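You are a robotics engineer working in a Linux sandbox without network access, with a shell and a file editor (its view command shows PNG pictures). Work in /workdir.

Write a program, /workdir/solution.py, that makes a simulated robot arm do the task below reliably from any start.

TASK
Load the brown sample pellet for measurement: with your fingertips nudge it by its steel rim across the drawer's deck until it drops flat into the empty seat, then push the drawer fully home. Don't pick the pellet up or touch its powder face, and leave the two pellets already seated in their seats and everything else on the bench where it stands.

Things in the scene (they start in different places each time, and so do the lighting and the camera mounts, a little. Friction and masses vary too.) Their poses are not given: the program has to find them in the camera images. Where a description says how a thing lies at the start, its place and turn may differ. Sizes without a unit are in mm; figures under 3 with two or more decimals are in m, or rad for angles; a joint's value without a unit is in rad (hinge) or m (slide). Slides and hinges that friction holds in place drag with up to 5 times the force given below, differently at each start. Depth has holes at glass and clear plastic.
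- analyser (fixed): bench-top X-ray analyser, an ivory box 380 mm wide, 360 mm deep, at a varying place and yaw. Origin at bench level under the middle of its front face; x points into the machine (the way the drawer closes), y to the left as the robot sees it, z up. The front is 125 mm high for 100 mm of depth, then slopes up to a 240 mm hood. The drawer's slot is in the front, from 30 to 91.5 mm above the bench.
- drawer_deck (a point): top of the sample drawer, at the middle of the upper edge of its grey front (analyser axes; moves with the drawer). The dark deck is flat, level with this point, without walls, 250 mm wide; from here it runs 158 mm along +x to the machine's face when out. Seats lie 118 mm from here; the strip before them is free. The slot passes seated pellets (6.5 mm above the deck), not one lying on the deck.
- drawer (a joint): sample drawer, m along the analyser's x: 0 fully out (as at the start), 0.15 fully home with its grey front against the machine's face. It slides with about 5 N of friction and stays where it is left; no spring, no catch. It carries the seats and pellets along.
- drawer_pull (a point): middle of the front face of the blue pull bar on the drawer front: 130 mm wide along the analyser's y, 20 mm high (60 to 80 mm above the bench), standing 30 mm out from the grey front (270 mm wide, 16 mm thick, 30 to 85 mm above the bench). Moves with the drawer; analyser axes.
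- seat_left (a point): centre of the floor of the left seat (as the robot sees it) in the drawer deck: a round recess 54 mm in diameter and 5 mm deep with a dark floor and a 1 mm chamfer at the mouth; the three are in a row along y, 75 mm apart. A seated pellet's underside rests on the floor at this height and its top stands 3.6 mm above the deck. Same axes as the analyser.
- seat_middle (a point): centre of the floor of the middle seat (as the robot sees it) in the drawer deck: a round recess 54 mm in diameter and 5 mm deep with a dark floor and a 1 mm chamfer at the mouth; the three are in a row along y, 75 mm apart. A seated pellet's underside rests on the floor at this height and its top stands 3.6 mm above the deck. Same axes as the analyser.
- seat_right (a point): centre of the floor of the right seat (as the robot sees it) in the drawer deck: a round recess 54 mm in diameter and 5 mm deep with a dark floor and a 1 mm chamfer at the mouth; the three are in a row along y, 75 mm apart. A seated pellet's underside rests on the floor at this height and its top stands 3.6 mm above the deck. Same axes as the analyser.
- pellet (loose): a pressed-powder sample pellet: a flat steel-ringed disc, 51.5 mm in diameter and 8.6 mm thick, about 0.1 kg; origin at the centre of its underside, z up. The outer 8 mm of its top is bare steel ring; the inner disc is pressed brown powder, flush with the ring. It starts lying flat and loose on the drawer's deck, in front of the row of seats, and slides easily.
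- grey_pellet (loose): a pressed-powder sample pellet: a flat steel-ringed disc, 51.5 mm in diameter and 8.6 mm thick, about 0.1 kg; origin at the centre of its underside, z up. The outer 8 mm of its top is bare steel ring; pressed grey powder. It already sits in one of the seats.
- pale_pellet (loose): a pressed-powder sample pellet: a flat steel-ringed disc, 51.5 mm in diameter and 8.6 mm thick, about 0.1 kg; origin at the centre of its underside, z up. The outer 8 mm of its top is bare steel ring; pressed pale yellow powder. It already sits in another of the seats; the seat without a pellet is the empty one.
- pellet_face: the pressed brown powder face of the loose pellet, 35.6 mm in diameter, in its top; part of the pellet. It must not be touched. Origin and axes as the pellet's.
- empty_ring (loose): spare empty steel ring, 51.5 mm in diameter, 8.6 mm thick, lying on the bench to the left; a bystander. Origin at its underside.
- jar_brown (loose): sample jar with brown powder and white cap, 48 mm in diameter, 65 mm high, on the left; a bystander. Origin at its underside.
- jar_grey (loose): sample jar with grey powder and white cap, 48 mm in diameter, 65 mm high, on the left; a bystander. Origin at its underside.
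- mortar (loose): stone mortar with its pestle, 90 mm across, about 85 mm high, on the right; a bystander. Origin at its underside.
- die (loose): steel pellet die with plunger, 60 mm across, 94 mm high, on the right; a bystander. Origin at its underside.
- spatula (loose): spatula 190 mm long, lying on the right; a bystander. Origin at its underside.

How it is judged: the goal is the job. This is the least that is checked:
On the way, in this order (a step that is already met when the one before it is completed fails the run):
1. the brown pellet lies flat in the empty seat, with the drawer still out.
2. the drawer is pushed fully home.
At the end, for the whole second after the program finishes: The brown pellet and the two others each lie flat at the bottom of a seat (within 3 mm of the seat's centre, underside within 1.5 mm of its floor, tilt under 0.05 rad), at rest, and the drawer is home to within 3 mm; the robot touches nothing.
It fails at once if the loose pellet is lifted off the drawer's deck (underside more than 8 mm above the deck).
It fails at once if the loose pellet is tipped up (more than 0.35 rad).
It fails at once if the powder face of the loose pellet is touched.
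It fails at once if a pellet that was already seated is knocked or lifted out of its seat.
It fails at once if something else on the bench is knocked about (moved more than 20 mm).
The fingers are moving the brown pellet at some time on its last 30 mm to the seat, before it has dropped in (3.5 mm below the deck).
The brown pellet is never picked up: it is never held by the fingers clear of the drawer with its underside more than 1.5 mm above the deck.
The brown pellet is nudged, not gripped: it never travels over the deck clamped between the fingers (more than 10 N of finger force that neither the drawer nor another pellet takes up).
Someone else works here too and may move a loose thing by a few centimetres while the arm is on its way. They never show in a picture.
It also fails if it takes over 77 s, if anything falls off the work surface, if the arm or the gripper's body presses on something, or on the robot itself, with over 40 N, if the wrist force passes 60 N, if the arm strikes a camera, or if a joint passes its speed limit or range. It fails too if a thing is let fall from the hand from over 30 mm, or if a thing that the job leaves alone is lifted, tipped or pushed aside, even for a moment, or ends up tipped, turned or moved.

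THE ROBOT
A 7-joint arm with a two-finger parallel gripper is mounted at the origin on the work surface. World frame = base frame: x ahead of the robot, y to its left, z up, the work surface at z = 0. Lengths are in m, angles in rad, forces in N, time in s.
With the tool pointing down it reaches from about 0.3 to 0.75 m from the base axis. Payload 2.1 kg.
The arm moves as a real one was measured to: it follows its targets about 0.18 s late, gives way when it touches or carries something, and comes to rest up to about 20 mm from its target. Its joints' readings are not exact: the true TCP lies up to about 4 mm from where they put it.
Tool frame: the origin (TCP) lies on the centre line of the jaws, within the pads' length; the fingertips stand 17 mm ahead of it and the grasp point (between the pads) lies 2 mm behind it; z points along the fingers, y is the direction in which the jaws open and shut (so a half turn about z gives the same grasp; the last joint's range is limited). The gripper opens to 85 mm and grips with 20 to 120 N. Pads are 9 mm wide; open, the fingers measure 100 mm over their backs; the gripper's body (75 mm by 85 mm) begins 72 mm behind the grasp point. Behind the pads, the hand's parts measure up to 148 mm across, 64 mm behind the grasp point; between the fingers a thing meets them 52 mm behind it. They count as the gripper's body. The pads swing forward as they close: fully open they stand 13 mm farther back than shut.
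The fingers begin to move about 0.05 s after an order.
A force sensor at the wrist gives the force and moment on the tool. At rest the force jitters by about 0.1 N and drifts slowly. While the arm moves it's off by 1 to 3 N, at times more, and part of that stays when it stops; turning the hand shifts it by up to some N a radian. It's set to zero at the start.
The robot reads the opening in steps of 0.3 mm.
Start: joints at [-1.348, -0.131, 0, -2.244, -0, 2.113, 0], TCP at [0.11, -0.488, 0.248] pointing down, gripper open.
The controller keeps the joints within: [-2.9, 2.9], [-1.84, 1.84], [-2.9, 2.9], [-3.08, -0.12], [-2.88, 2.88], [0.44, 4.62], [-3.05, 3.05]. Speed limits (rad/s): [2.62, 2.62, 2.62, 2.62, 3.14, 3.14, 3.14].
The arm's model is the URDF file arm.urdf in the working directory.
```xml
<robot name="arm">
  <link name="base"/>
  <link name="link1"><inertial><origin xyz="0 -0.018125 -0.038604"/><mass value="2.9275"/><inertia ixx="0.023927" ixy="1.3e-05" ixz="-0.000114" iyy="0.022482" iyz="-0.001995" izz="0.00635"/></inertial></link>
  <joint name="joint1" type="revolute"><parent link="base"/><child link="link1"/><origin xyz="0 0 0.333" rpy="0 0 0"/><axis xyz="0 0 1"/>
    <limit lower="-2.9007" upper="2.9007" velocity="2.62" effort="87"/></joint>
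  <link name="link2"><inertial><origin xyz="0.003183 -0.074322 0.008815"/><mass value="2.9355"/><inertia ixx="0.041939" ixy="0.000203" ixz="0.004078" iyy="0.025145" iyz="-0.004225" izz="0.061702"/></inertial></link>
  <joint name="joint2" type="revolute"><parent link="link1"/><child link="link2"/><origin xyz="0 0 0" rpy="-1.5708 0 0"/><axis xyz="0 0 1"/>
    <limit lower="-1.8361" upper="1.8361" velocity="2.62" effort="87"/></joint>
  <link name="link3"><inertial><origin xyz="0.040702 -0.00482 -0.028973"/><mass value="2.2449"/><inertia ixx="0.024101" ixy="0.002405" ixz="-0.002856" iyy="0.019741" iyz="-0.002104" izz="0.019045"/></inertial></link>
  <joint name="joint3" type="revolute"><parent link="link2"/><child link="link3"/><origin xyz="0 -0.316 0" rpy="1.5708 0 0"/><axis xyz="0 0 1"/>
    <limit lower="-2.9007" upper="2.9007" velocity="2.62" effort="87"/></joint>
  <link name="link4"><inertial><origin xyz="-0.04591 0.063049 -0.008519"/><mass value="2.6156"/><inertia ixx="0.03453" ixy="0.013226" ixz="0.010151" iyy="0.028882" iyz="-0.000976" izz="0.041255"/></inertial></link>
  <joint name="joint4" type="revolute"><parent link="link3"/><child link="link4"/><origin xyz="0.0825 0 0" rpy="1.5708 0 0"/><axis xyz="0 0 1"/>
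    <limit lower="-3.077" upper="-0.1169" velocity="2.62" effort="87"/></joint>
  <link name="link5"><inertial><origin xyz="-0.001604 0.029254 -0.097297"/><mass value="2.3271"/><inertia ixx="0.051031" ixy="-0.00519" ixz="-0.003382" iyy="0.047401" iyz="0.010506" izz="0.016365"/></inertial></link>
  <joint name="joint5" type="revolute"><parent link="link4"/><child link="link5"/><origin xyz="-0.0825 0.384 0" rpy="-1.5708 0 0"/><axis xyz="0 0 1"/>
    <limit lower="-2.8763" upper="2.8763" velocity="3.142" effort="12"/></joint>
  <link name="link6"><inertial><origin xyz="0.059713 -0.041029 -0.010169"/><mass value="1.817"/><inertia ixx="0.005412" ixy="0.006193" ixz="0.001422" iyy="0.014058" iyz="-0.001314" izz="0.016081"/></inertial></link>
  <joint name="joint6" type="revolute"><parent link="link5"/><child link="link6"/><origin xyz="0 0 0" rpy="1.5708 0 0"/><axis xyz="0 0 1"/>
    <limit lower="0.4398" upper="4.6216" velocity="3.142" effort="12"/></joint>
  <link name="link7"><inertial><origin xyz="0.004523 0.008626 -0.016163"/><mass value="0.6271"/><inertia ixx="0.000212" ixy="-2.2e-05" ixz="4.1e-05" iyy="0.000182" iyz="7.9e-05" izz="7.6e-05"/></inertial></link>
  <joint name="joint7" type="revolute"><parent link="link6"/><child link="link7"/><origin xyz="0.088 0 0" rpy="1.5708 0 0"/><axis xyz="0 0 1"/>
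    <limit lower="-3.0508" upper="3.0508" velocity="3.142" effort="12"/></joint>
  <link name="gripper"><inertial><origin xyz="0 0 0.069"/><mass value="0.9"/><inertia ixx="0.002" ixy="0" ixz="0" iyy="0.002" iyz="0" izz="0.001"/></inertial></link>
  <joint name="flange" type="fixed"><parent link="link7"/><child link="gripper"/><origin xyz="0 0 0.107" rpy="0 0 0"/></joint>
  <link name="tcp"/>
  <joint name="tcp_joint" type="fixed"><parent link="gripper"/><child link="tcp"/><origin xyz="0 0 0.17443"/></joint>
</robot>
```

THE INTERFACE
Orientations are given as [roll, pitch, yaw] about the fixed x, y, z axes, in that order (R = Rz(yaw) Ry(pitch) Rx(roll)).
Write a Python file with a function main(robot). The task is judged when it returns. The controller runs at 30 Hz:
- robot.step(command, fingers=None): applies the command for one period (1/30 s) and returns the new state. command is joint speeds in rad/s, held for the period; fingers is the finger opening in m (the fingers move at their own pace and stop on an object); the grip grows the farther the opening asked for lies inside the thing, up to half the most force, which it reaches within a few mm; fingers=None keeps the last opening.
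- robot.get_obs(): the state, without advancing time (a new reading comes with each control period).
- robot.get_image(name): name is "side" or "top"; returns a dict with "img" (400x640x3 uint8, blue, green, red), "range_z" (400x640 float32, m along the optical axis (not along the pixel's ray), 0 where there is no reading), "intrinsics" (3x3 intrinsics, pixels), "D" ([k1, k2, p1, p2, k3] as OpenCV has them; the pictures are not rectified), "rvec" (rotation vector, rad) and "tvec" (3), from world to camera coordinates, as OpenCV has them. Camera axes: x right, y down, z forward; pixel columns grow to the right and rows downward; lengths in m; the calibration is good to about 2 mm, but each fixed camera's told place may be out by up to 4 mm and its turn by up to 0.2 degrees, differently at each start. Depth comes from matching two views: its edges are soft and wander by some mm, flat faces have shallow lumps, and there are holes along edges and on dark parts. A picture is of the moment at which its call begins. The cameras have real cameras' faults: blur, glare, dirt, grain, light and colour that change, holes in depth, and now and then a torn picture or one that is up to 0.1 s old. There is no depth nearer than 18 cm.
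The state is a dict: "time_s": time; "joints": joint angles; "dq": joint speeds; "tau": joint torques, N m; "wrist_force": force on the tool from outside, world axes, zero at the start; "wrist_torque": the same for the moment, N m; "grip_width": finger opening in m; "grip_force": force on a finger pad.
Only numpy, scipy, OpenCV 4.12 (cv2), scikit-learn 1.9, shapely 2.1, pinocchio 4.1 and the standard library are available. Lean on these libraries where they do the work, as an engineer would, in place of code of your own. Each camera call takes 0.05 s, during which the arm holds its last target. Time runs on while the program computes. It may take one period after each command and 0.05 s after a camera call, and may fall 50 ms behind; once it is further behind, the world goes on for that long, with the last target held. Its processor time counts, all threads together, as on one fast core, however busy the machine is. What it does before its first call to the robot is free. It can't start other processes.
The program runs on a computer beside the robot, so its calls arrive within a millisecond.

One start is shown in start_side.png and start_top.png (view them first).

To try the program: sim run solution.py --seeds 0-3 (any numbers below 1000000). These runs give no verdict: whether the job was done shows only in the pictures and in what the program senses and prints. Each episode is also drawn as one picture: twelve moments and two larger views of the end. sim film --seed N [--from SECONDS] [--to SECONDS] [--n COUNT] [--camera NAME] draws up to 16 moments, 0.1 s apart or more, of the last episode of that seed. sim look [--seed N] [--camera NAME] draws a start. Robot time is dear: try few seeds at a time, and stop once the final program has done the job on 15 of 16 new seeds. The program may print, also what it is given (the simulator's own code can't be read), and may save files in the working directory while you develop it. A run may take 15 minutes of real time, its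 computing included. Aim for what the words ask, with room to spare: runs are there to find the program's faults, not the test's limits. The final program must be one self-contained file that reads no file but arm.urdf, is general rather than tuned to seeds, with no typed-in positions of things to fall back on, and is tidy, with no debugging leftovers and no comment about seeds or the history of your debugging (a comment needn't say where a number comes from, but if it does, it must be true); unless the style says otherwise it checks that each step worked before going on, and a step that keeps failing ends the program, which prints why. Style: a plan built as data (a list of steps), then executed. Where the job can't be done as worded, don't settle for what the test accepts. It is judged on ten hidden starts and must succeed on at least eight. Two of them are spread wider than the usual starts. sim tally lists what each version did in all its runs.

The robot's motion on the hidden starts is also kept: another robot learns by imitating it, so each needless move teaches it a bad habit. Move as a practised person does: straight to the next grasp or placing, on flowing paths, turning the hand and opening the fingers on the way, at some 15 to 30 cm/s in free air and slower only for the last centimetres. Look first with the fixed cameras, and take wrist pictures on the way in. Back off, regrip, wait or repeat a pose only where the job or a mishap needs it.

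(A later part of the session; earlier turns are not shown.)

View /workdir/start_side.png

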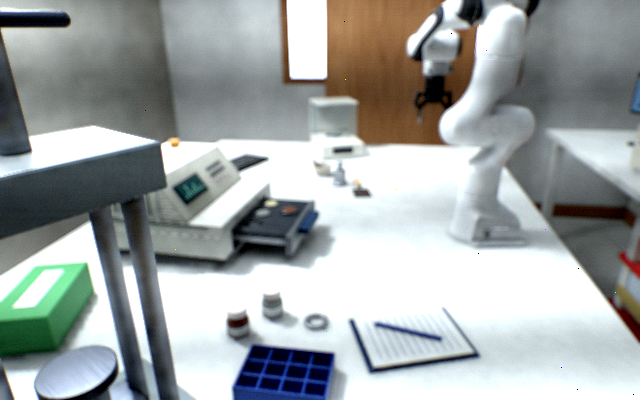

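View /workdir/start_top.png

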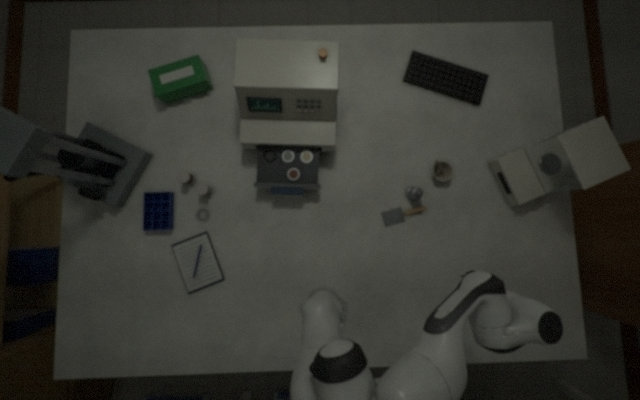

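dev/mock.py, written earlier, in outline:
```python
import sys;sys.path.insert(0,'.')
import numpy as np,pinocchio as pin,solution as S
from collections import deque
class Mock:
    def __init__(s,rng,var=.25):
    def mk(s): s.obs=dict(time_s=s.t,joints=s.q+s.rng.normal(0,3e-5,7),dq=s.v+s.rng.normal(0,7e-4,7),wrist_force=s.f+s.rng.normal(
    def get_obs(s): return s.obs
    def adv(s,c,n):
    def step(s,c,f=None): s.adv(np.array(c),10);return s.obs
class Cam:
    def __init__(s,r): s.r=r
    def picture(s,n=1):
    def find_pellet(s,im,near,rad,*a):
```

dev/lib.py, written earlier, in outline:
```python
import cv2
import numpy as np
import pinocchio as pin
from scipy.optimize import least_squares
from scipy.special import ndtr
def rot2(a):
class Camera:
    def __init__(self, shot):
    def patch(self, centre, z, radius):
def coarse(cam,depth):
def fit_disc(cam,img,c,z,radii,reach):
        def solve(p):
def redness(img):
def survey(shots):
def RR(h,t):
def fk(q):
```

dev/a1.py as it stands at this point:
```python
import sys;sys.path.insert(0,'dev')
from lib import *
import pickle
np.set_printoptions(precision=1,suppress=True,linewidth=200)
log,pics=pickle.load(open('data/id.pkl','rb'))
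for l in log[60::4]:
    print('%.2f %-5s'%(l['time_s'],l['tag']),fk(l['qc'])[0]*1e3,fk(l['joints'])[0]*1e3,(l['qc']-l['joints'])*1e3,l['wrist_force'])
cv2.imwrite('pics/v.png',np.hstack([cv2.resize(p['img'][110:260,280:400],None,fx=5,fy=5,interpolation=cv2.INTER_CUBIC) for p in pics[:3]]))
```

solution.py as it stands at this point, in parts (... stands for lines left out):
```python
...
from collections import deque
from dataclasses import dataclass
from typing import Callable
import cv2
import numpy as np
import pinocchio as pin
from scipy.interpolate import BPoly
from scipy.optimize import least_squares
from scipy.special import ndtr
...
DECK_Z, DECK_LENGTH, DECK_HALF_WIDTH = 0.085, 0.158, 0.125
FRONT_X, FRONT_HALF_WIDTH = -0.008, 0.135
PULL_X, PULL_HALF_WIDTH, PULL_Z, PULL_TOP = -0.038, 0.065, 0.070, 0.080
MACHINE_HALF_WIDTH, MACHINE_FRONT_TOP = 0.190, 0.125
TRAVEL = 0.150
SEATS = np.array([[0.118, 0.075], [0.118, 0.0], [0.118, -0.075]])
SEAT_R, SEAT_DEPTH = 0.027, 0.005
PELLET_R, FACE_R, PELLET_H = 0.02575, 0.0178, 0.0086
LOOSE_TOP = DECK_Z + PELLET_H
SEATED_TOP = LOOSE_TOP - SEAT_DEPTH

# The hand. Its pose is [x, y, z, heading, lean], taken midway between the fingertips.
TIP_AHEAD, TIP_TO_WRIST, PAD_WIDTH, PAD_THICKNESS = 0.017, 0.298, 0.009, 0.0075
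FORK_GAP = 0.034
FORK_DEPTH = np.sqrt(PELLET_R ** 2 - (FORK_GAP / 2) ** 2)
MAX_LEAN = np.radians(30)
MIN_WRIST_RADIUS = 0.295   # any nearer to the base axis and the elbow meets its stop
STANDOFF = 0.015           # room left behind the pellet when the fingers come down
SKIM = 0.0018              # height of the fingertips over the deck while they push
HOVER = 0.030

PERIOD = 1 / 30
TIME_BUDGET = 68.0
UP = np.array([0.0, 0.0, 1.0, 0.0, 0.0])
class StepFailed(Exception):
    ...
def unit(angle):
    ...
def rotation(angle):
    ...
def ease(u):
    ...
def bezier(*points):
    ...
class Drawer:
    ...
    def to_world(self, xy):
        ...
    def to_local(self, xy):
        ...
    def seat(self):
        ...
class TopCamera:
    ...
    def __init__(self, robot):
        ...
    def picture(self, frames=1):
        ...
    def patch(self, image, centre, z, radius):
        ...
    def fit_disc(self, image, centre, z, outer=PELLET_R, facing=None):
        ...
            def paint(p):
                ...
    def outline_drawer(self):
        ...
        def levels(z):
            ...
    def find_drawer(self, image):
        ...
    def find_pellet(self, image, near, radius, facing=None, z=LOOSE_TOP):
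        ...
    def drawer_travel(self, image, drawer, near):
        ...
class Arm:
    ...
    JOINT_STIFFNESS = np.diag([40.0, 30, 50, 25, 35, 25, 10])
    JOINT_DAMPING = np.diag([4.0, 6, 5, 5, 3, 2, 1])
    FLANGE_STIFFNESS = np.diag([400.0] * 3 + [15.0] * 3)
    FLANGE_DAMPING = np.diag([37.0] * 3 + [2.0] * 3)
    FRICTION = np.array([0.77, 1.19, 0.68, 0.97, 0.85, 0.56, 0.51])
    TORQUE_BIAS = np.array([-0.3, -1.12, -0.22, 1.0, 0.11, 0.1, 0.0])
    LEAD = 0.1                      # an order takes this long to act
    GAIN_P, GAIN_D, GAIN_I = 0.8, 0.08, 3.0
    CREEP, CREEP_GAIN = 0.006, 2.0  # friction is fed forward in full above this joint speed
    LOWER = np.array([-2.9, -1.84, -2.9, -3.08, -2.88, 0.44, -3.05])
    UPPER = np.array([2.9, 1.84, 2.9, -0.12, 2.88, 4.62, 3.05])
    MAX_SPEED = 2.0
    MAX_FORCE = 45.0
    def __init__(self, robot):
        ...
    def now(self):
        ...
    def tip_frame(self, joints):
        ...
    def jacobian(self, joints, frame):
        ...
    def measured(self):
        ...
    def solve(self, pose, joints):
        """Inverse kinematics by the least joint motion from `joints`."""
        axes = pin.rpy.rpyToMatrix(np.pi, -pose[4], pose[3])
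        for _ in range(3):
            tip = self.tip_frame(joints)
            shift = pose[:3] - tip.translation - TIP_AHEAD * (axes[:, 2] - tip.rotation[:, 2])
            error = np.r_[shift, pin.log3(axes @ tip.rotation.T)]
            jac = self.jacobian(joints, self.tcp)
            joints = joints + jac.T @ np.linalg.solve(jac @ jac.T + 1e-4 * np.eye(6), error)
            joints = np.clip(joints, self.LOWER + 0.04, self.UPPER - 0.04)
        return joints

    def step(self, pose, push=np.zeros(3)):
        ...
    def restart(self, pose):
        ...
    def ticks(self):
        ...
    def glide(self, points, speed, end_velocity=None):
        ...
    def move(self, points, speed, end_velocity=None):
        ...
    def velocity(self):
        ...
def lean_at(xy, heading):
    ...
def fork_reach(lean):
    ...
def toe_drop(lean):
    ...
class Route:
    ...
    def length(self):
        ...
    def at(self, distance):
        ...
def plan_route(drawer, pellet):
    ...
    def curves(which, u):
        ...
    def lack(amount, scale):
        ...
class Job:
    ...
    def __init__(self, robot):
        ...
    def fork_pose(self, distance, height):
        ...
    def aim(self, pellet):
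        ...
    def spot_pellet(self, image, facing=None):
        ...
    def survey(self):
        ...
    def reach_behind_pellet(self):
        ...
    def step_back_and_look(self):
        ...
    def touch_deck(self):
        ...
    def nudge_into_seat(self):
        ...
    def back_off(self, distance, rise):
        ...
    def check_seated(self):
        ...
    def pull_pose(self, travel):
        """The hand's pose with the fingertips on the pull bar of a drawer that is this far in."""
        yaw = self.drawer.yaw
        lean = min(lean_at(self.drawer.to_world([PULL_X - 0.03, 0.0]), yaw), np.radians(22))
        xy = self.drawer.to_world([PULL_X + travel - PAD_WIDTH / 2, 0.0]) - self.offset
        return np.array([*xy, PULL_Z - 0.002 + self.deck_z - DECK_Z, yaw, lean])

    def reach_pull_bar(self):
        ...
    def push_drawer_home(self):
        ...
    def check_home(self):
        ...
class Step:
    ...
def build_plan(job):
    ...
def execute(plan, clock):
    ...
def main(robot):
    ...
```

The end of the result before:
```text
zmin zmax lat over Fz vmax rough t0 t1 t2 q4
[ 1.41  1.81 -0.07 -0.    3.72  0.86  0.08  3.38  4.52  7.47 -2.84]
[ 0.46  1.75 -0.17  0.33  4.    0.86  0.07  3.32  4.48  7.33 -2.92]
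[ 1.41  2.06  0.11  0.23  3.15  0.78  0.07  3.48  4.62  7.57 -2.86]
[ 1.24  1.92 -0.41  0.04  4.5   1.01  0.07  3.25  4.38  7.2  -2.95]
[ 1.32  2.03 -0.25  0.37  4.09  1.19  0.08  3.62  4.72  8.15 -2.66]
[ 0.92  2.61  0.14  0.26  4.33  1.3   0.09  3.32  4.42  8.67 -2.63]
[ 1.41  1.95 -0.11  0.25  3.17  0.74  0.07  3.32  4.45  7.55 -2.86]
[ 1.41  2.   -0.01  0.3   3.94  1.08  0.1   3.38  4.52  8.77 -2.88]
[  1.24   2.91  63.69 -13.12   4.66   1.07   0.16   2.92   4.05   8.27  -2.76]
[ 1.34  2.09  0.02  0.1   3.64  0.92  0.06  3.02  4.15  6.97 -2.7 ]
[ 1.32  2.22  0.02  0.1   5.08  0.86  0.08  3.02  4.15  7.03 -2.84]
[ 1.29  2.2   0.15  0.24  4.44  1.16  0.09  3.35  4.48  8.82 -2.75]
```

```bash
cd /workdir; cat > dev/m2.py <<'E'
import sys;sys.path.insert(0,'dev')
from mock import *
np.set_printoptions(precision=2,suppress=True,linewidth=200)
o,r,j=episode(8,full=True)
print(j.drawer,j.route.rows[::40])
for l in r.log[::10]:print(round(l[0],2),l[1],l[2])
import cv2,time
ims=[]
for e in(0,1):
 for x,y in[(.04,0),(.04,-.03),(.05,-.06),(.028,.0),(.03,.075),(.065,-.04),(.045,-.09),(.04,.095)]:
    d=S.Drawer(np.zeros(2),0,e);t=time.time();rt=S.plan_route(d,np.array([x,y]));t=time.time()-t
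    im=np.full((260,300,3),255,'u1');P=lambda p:(int(150-p[1]*1e3),int(190-p[0]*1e3))
    cv2.rectangle(im,P([-.008,.125]),P([.158,-.125]),(0,0,0))
    for s in S.SEATS:cv2.circle(im,P(s),26,(0,0,0))
    for dd in np.r_[-.015,np.linspace(0,rt.length,7)]:
        w=rt.at(dd)
        if dd>=0:cv2.circle(im,P(w),26,(0,90,200));cv2.circle(im,P(w),1,(0,90,200))
        for sg in(1,-1):cv2.circle(im,P(w[:2]-.023*S.unit(w[2])+sg*.0207*S.unit(w[2]+np.pi/2)),4,(255,0,0),-1)
    cv2.putText(im,'%.0f->%.0f  %.0fms'%(*np.degrees(rt.rows[[0,-1],2]),t*1e3),(20,250),0,.5,(0,0,0));ims.append(im)
cv2.imwrite('pics/v.png',np.vstack([np.hstack(ims[i:i+4]) for i in range(0,16,4)]))
E
OMP_NUM_THREADS=1 python3 dev/m2.py
```

View /workdir/pics/v.png

```text
Drawer(origin=array([ 0.46, -0.12]), yaw=-0.0804960511993224, empty=np.int64(2)) [[ 0.52 -0.08 -1.33]
 [ 0.52 -0.11 -1.24]
 [ 0.52 -0.14 -1.02]
 [ 0.53 -0.17 -0.77]
 [ 0.55 -0.19 -0.55]]
0.03 [ 0.11 -0.49  0.23] [-1.35 -0.13  0.   -2.24 -0.    2.11 -0.  ]
0.37 [ 0.15 -0.45  0.23] [-1.31 -0.25  0.05 -2.38  0.01  2.18  0.08]
0.7 [ 0.22 -0.37  0.23] [-1.21 -0.48  0.2  -2.62  0.06  2.29  0.28]
1.03 [ 0.31 -0.27  0.22] [-1.06 -0.64  0.45 -2.75  0.14  2.37  0.59]
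1.37 [ 0.39 -0.17  0.21] [-1.   -0.63  0.77 -2.71  0.16  2.43  0.94]
1.7 [ 0.45 -0.1   0.19] [-1.12 -0.55  1.09 -2.59  0.09  2.45  1.22]
2.03 [ 0.49 -0.06  0.17] [-1.29 -0.52  1.36 -2.49  0.03  2.46  1.39]
2.38 [ 0.5  -0.05  0.15] [-1.42 -0.52  1.54 -2.45  0.01  2.49  1.45]
2.73 [ 0.51 -0.04  0.13] [-1.5  -0.53  1.64 -2.45  0.02  2.54  1.48]
3.08 [ 0.51 -0.04  0.11] [-1.56 -0.54  1.7  -2.46  0.03  2.57  1.49]
3.42 [ 0.51 -0.04  0.1 ] [-1.62 -0.56  1.77 -2.46  0.05  2.61  1.49]
3.75 [ 0.51 -0.04  0.09] [-1.63 -0.56  1.79 -2.46  0.05  2.62  1.49]
4.08 [ 0.51 -0.04  0.09] [-1.65 -0.57  1.81 -2.46  0.05  2.63  1.5 ]
4.42 [ 0.51 -0.05  0.09] [-1.66 -0.57  1.8  -2.46  0.05  2.63  1.48]
4.77 [ 0.51 -0.07  0.09] [-1.69 -0.56  1.8  -2.48  0.04  2.67  1.45]
5.12 [ 0.51 -0.09  0.09] [-1.72 -0.53  1.79 -2.51  0.    2.75  1.38]
5.48 [ 0.51 -0.1   0.09] [-1.75 -0.48  1.76 -2.57 -0.06  2.87  1.27]
5.85 [ 0.51 -0.12  0.09] [-1.82 -0.43  1.76 -2.62 -0.13  3.    1.14]
6.2 [ 0.52 -0.14  0.09] [-1.94 -0.36  1.79 -2.65 -0.22  3.12  1.  ]
6.57 [ 0.52 -0.16  0.09] [-2.16 -0.29  1.9  -2.65 -0.33  3.22  0.84]
6.93 [ 0.53 -0.18  0.09] [-2.5  -0.22  2.16 -2.62 -0.41  3.27  0.7 ]
7.28 [ 0.54 -0.19  0.09] [-2.78 -0.21  2.4  -2.58 -0.45  3.27  0.63]
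7.63 [ 0.56 -0.16  0.09] [-2.87 -0.21  2.53 -2.57 -0.43  3.27  0.56]
7.97 [ 0.57 -0.14  0.09] [-2.86 -0.21  2.6  -2.57 -0.28  3.27  0.43]
8.3 [ 0.57 -0.13  0.09] [-2.86 -0.21  2.64 -2.56 -0.16  3.26  0.33]
8.63 [ 0.56 -0.16  0.09] [-2.86 -0.2   2.59 -2.58 -0.08  3.26  0.26]
```

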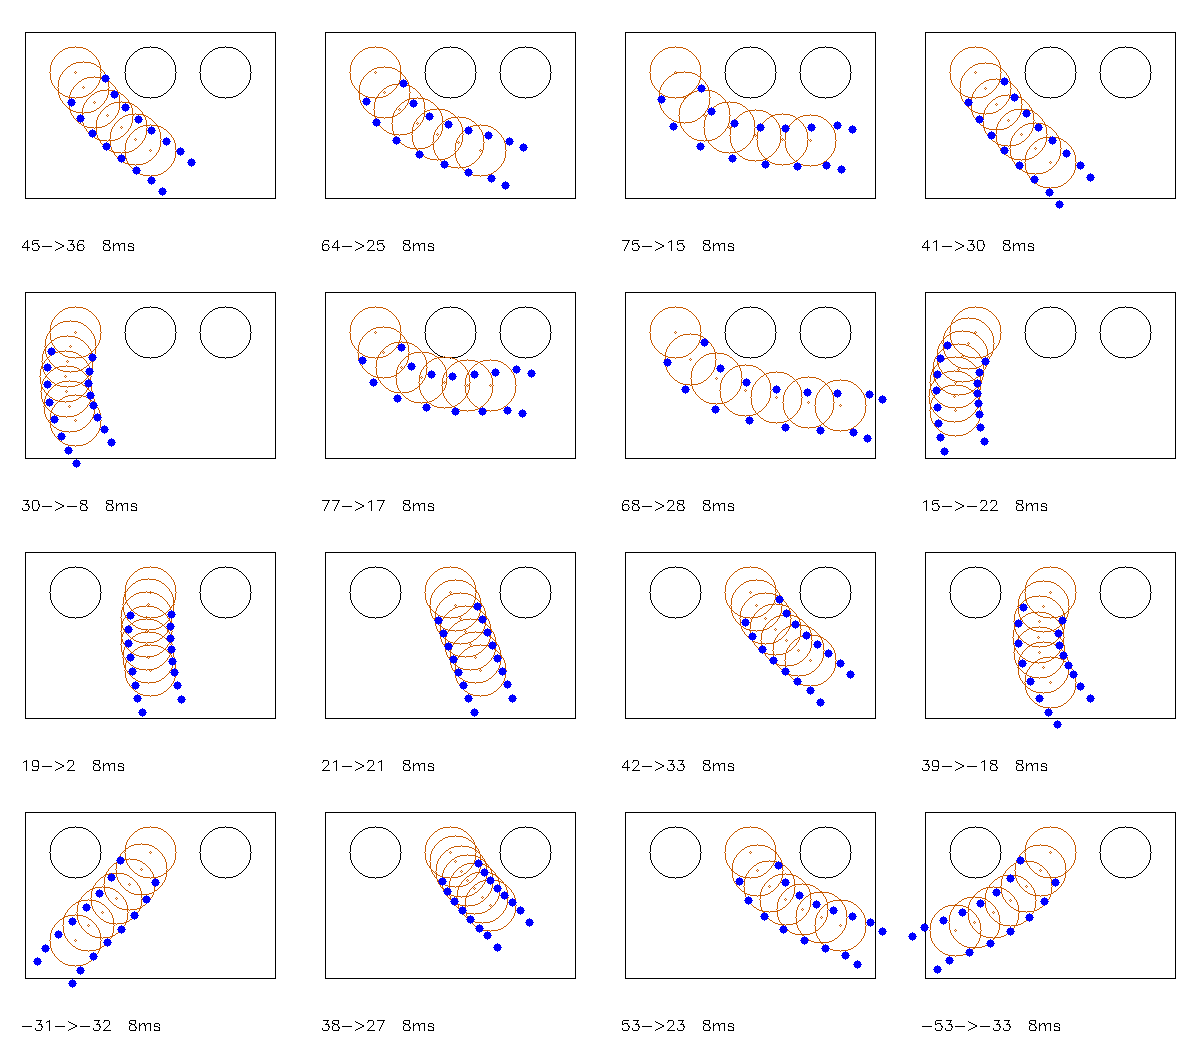

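```bash
cd /workdir; cat > dev/k2.py <<'E'
import sys;sys.path.insert(0,'dev')
from lib import *
np.set_printoptions(precision=2,suppress=True,linewidth=200)
def ik6(p,R,q):
    p=p-.017*R[:,2]
    for i in range(30):
        pin.framesForwardKinematics(model,data,q);T=data.oMf[TCP]
        e=np.r_[p-T.translation,pin.log3(R@T.rotation.T)];J=pin.computeFrameJacobian(model,data,q,TCP,pin.LOCAL_WORLD_ALIGNED);J[:,2]=0
        q=q+.5*np.linalg.pinv(J)@e
    return q
for x in(.42,.46,.5,.55,.6):
  for l in(15,20,23,26,30):
    q=np.array([0,-0.131,0,-2.244,0,2.113,0.]);q=ik6(np.array([x,0,.089]),RR(1.4,np.radians(l)),q);o=[]
    for h in(80,60,45,30,20,10,5,0):
        q=ik6(np.array([x,0,.089]),RR(np.radians(h),np.radians(l)),q);o.append(q[4])
    print(x,l,np.array(o),q[[3,5]])
E
python3 dev/k2.py
```

```text
0.42 15 [ 0.46  0.51  0.51  0.44  0.35  0.19  0.1  -0.  ] [-2.9   2.93]
0.42 20 [ 0.58  0.69  0.75  0.75  0.67  0.45  0.25 -0.  ] [-2.97  3.08]
0.42 23 [ 0.65  0.8   0.9   0.97  0.97  0.81  0.54 -0.  ] [-3.01  3.18]
0.42 26 [0.71 0.89 1.04 1.2  1.3  1.39 1.4  1.16] [-2.92  3.27]
0.42 30 [0.78 1.   1.2  1.46 1.7  2.06 2.39 3.14] [-2.6   3.24]
0.46 15 [ 0.44  0.49  0.49  0.43  0.33  0.19  0.1  -0.  ] [-2.77  2.92]
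0.46 20 [ 0.57  0.68  0.73  0.73  0.65  0.43  0.24 -0.  ] [-2.84  3.07]
0.46 23 [ 0.64  0.78  0.88  0.94  0.93  0.76  0.51 -0.  ] [-2.88  3.17]
0.46 26 [0.7  0.88 1.02 1.16 1.24 1.27 1.21 0.76] [-2.87  3.26]
0.46 30 [0.77 0.99 1.19 1.43 1.63 1.92 2.16 3.14] [-2.47  3.27]
0.5 15 [ 0.43  0.47  0.47  0.4   0.31  0.17  0.09 -0.  ] [-2.65  2.9 ]
0.5 20 [ 0.55  0.65  0.7   0.68  0.6   0.39  0.21 -0.  ] [-2.72  3.05]
0.5 23 [ 0.62  0.75  0.84  0.89  0.85  0.67  0.43 -0.  ] [-2.76  3.14]
0.5 26 [ 0.68  0.85  0.98  1.1   1.15  1.11  0.98 -0.  ] [-2.8   3.24]
0.5 30 [0.76 0.97 1.15 1.36 1.53 1.74 1.89 2.19] [-2.46  3.27]
0.55 15 [ 0.4   0.44  0.43  0.36  0.28  0.15  0.08 -0.  ] [-2.48  2.85]
0.55 20 [ 0.53  0.61  0.64  0.61  0.52  0.32  0.17 -0.  ] [-2.56  3.  ]
0.55 23 [ 0.59  0.71  0.78  0.8   0.74  0.53  0.32 -0.  ] [-2.6  3.1]
0.55 26 [ 0.66  0.81  0.92  1.    1.01  0.89  0.69 -0.  ] [-2.64  3.19]
0.55 30 [0.73 0.92 1.09 1.26 1.38 1.48 1.51 1.48] [-2.48  3.25]
0.6 15 [ 0.38  0.41  0.39  0.32  0.24  0.13  0.07 -0.  ] [-2.31  2.8 ]
0.6 20 [ 0.5   0.57  0.59  0.54  0.44  0.26  0.14 -0.  ] [-2.39  2.95]
0.6 23 [ 0.56  0.66  0.71  0.71  0.63  0.42  0.23 -0.  ] [-2.43  3.04]
0.6 26 [ 0.63  0.76  0.84  0.89  0.86  0.68  0.45 -0.  ] [-2.47  3.13]
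0.6 30 [0.7  0.87 1.01 1.15 1.21 1.2  1.12 0.75] [-2.47  3.24]
```

```bash
cd /workdir; python3 - <<'E'
s=open('solution.py').read()
s=s.replace("MAX_LEAN = np.radians(30)\n","MAX_LEAN = np.radians(20)  # much more, and the wrist nears a singular posture\n")
s=s.replace('"""Inverse kinematics by the least joint motion from `joints`."""','"""Inverse kinematics near `joints`; the third joint stays put, which keeps the elbow upright."""')
s=s.replace("""            jac = self.jacobian(joints, self.tcp)
            joints = joints +""","""            jac = self.jacobian(joints, self.tcp) * [1, 1, 0, 1, 1, 1, 1]
            joints = joints +""")
s=s.replace("min(lean_at(self.drawer.to_world([PULL_X - 0.03, 0.0]), yaw), np.radians(22))","lean_at(self.drawer.to_world([PULL_X - 0.03, 0.0]), yaw)")
open('solution.py','w').write(s)
E
OMP_NUM_THREADS=1 python3 dev/mock.py
cat > dev/tail.py <<'E'

import pickle, time, traceback
_main = main
class _Proxy:
    def __init__(s, r): s.r=r; s.log=[]; s.pics=[]; s.tag=''; s.job=None
    def get_obs(s): return s.r.get_obs()
    def step(s,c,f=None):
        o=s.r.step(c,f); j=s.job
        s.log.append(dict(o,c=np.array(c),tag=s.tag,pose=j.arm.pose.copy(),offset=j.offset.copy(),deck=j.deck_z)); return o
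    def get_image(s,n):
        t=s.r.get_obs()['time_s']; p=s.r.get_image(n); s.pics.append(dict(p,t=t,tag=s.tag,q=s.r.get_obs()['joints'],range_z=p['range_z'] if len(s.pics)<5 or 'check' in s.tag else None)); return p
def main(robot):
    np.set_printoptions(precision=1,suppress=True,linewidth=200)
    r=_Proxy(robot); job=r.job=Job(r); plan=build_plan(job); notes=[]
    fp=job.camera.find_pellet; dt=job.camera.drawer_travel
    def fp2(*a,**k):
        c=fp(*a,**k); notes.append((len(r.pics)-1,r.tag,c,a[1:])); return c
    def dt2(*a):
        c=dt(*a); print('   edge',c and round(c*1e3,1)); return c
    job.camera.find_pellet=fp2; job.camera.drawer_travel=dt2
    def wrap(st):
        a=st.action
        def f():
            r.tag=st.name
            try: a()
            finally:
                x=''
                if notes and notes[-1][1]==st.name and notes[-1][2] is not None: x='pellet %s rel seat %s'%(job.drawer.to_local(notes[-1][2])*1e3,(notes[-1][2]-job.drawer.seat)@rotation(job.arm.pose[3])*1e3)
                print('%5.2f %-14s'%(job.arm.now(),st.name[:14]),'off',job.offset*1e3,'deck %.1f'%(job.deck_z*1e3),x)
                if 'find' in st.name and job.route: print('   ',job.drawer.origin*1e3,'yaw %.0f'%np.degrees(job.drawer.yaw),'empty',job.drawer.empty,np.degrees(job.route.rows[[0,-1],2]))
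        st.action=f
    for st in plan: wrap(st)
    try: execute(plan,job.arm.now)
    except Exception: print(traceback.format_exc())
    name='data/run_%d.pkl'%(time.time_ns()%10**11//1000); print(name)
    pickle.dump(dict(log=r.log,pics=r.pics,notes=notes,drawer=job.drawer and (job.drawer.origin,job.drawer.yaw,job.drawer.empty)),open(name,'wb'))
E
cat > dev/run.sh <<'E'
cd /workdir; cat solution.py dev/tail.py > dev/dbg.py; sim run dev/dbg.py --seeds $1
E
bash dev/run.sh 0-2
```

```text
zmin zmax lat over Fz vmax rough t0 t1 t2 q4
[ 1.48  1.95 -0.1   0.11  4.01  1.25  0.06  3.38  4.52  7.47 -2.77]
[ 1.33  2.3   0.08  0.07  4.05  1.27  0.06  3.32  4.42  7.27 -2.85]
[ 1.33  2.08  0.23  0.17  3.86  1.25  0.05  3.48  4.58  7.53 -2.79]
[ 1.31  2.46 -0.3   0.14  4.21  0.92  0.07  3.22  4.35  7.17 -2.85]
[ 1.28  1.94  0.02  0.35  4.35  1.06  0.07  3.62  4.72  8.15 -2.61]
[ 0.87  2.43 -0.47  0.25  5.2   1.15  0.09  3.28  4.42  8.67 -2.57]
[ 1.41  2.25  0.16  0.18  3.69  1.18  0.05  3.32  4.42  7.52 -2.78]
[ 0.93  2.79  0.02  0.15  4.56  1.65  0.08  3.38  4.52  8.77 -2.83]
[ 0.19  2.94 -0.03  0.21  4.35  1.44  0.1   2.92  4.05  8.27 -2.69]
[ 1.35  2.22 -0.14  0.17  2.87  0.71  0.05  2.98  4.08  6.9  -2.61]
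[ 1.32  2.53  0.46  0.26  2.56  0.83  0.08  2.98  4.12  7.   -2.73]
[ 1.25  1.97  0.55  0.38  5.04  1.51  0.08  3.32  4.45  8.78 -2.69]
seed 0: ran (22.53 s, 0.23 s of it while the program computed)
  peaks (forces smoothed over 0.04 s; joint_speed as a share of its limit): {'wrist_N': 5.94, 'joint_speed': 0.42}
  printed:
       edge -1.4
     0.38 find the drawe off [0. 0.] deck 85.0 pellet [39.6  8.4] rel seat [-108.   -37.9]
        [ 461.  -121.7] yaw -11 empty 2 [-68.9 -37.9]
     3.33 reach behind t off [0. 0.] deck 85.0 
    Trying again to reach behind the pellet: the pellet is out of sight.
     5.16 reach behind t off [0. 0.] deck 85.0 pellet [43.   9.3] rel seat [-112.8    1.5]
     6.26 touch the deck off [0. 0.] deck 85.1 
    10.39 nudge the pell off [0. 0.] deck 85.1 
    10.54 check that the off [0. 0.] deck 85.1 
    Trying again to check that the pellet is seated: the pellet is not seen at the seat.
    13.57 reach behind t off [0. 0.] deck 85.1 pellet [119.  -74.2] rel seat [-0.8  1. ]
    14.61 touch the deck off [0. 0.] deck 85.9 
    16.24 nudge the pell off [0. 0.] deck 85.9 
    16.39 check that the off [0. 0.] deck 85.9 pellet [117.2 -79.1] rel seat [ 4.1 -0.8]
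    Trying again to check that the pellet is seated: the pellet lies 4.2 mm off the seat's centre.
    18.29 reach behind t off [0. 0.] deck 85.9 pellet [119.2 -73.3] rel seat [-1.7  1.2]
    19.39 touch the deck off [0. 0.] deck 85.9 
    21.02 nudge the pell off [0. 0.] deck 85.9 
    21.18 check that the off [0. 0.] deck 85.9 pellet [115.6 -80.2] rel seat [ 5.  -2.8]
    Gave up: could not check that the pellet is seated: the pellet lies 5.7 mm off the seat's centre.
    data/run_5903394.pkl
seed 1: ran (14.54 s, 0.17 s of it while the program computed)
  peaks (forces smoothed over 0.04 s; joint_speed as a share of its limit): {'wrist_N': 26.87, 'joint_speed': 0.41}
  printed:
       edge -1.8
     0.38 find the drawe off [0. 0.] deck 85.0 pellet [ 40.2 -28.5] rel seat [ 25.1 -79. ]
        [467.  -31.4] yaw 10 empty 1 [30.4 30.4]
     3.59 reach behind t off [0. 0.] deck 85.0 pellet [ 39.3 -29. ] rel seat [-83.9  -0.2]
     4.69 touch the deck off [0. 0.] deck 84.9 
     8.14 nudge the pell off [-5.5  8.4] deck 84.9 pellet [101.2  -5.6] rel seat [-17.7   0.5]
     8.29 check that the off [-5.5  8.4] deck 84.9 pellet [118.2  -0. ] rel seat [ 0.1 -0.1]
     9.72 reach the pull off [-5.5  8.4] deck 84.9 
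    13.09 push the drawe off [-5.5  8.4] deck 84.9 
       edge 148.4
    13.24 check that the off [-5.5  8.4] deck 84.9 
    The pellet is seated and the drawer is home.
    data/run_96391489.pkl
seed 2: ran (8.69 s, 0.17 s of it while the program computed)
  peaks (forces smoothed over 0.04 s; joint_speed as a share of its limit): {'wrist_N': 1.65, 'joint_speed': 0.29}
  printed:
       edge -1.6
     0.38 find the drawe off [0. 0.] deck 85.0 pellet [ 40.9 -29.7] rel seat [  68.6 -110.4]
        [507.7 -24.7] yaw -9 empty 0 [55.6 16.6]
     3.86 reach behind t off [0. 0.] deck 85.0 
    Trying again to reach behind the pellet: the pellet is out of sight.
     5.62 reach behind t off [0. 0.] deck 85.0 
    Trying again to reach behind the pellet: the pellet is out of sight.
     7.39 reach behind t off [0. 0.] deck 85.0 
    Gave up: could not reach behind the pellet: the pellet is out of sight.
    data/run_90708126.pkl
seed 0 drawn, picture: /workdir/pics/film_8_0.png
seed 1 drawn, picture: /workdir/pics/film_8_1.png
seed 2 drawn, picture: /workdir/pics/film_8_2.png
3 run
```

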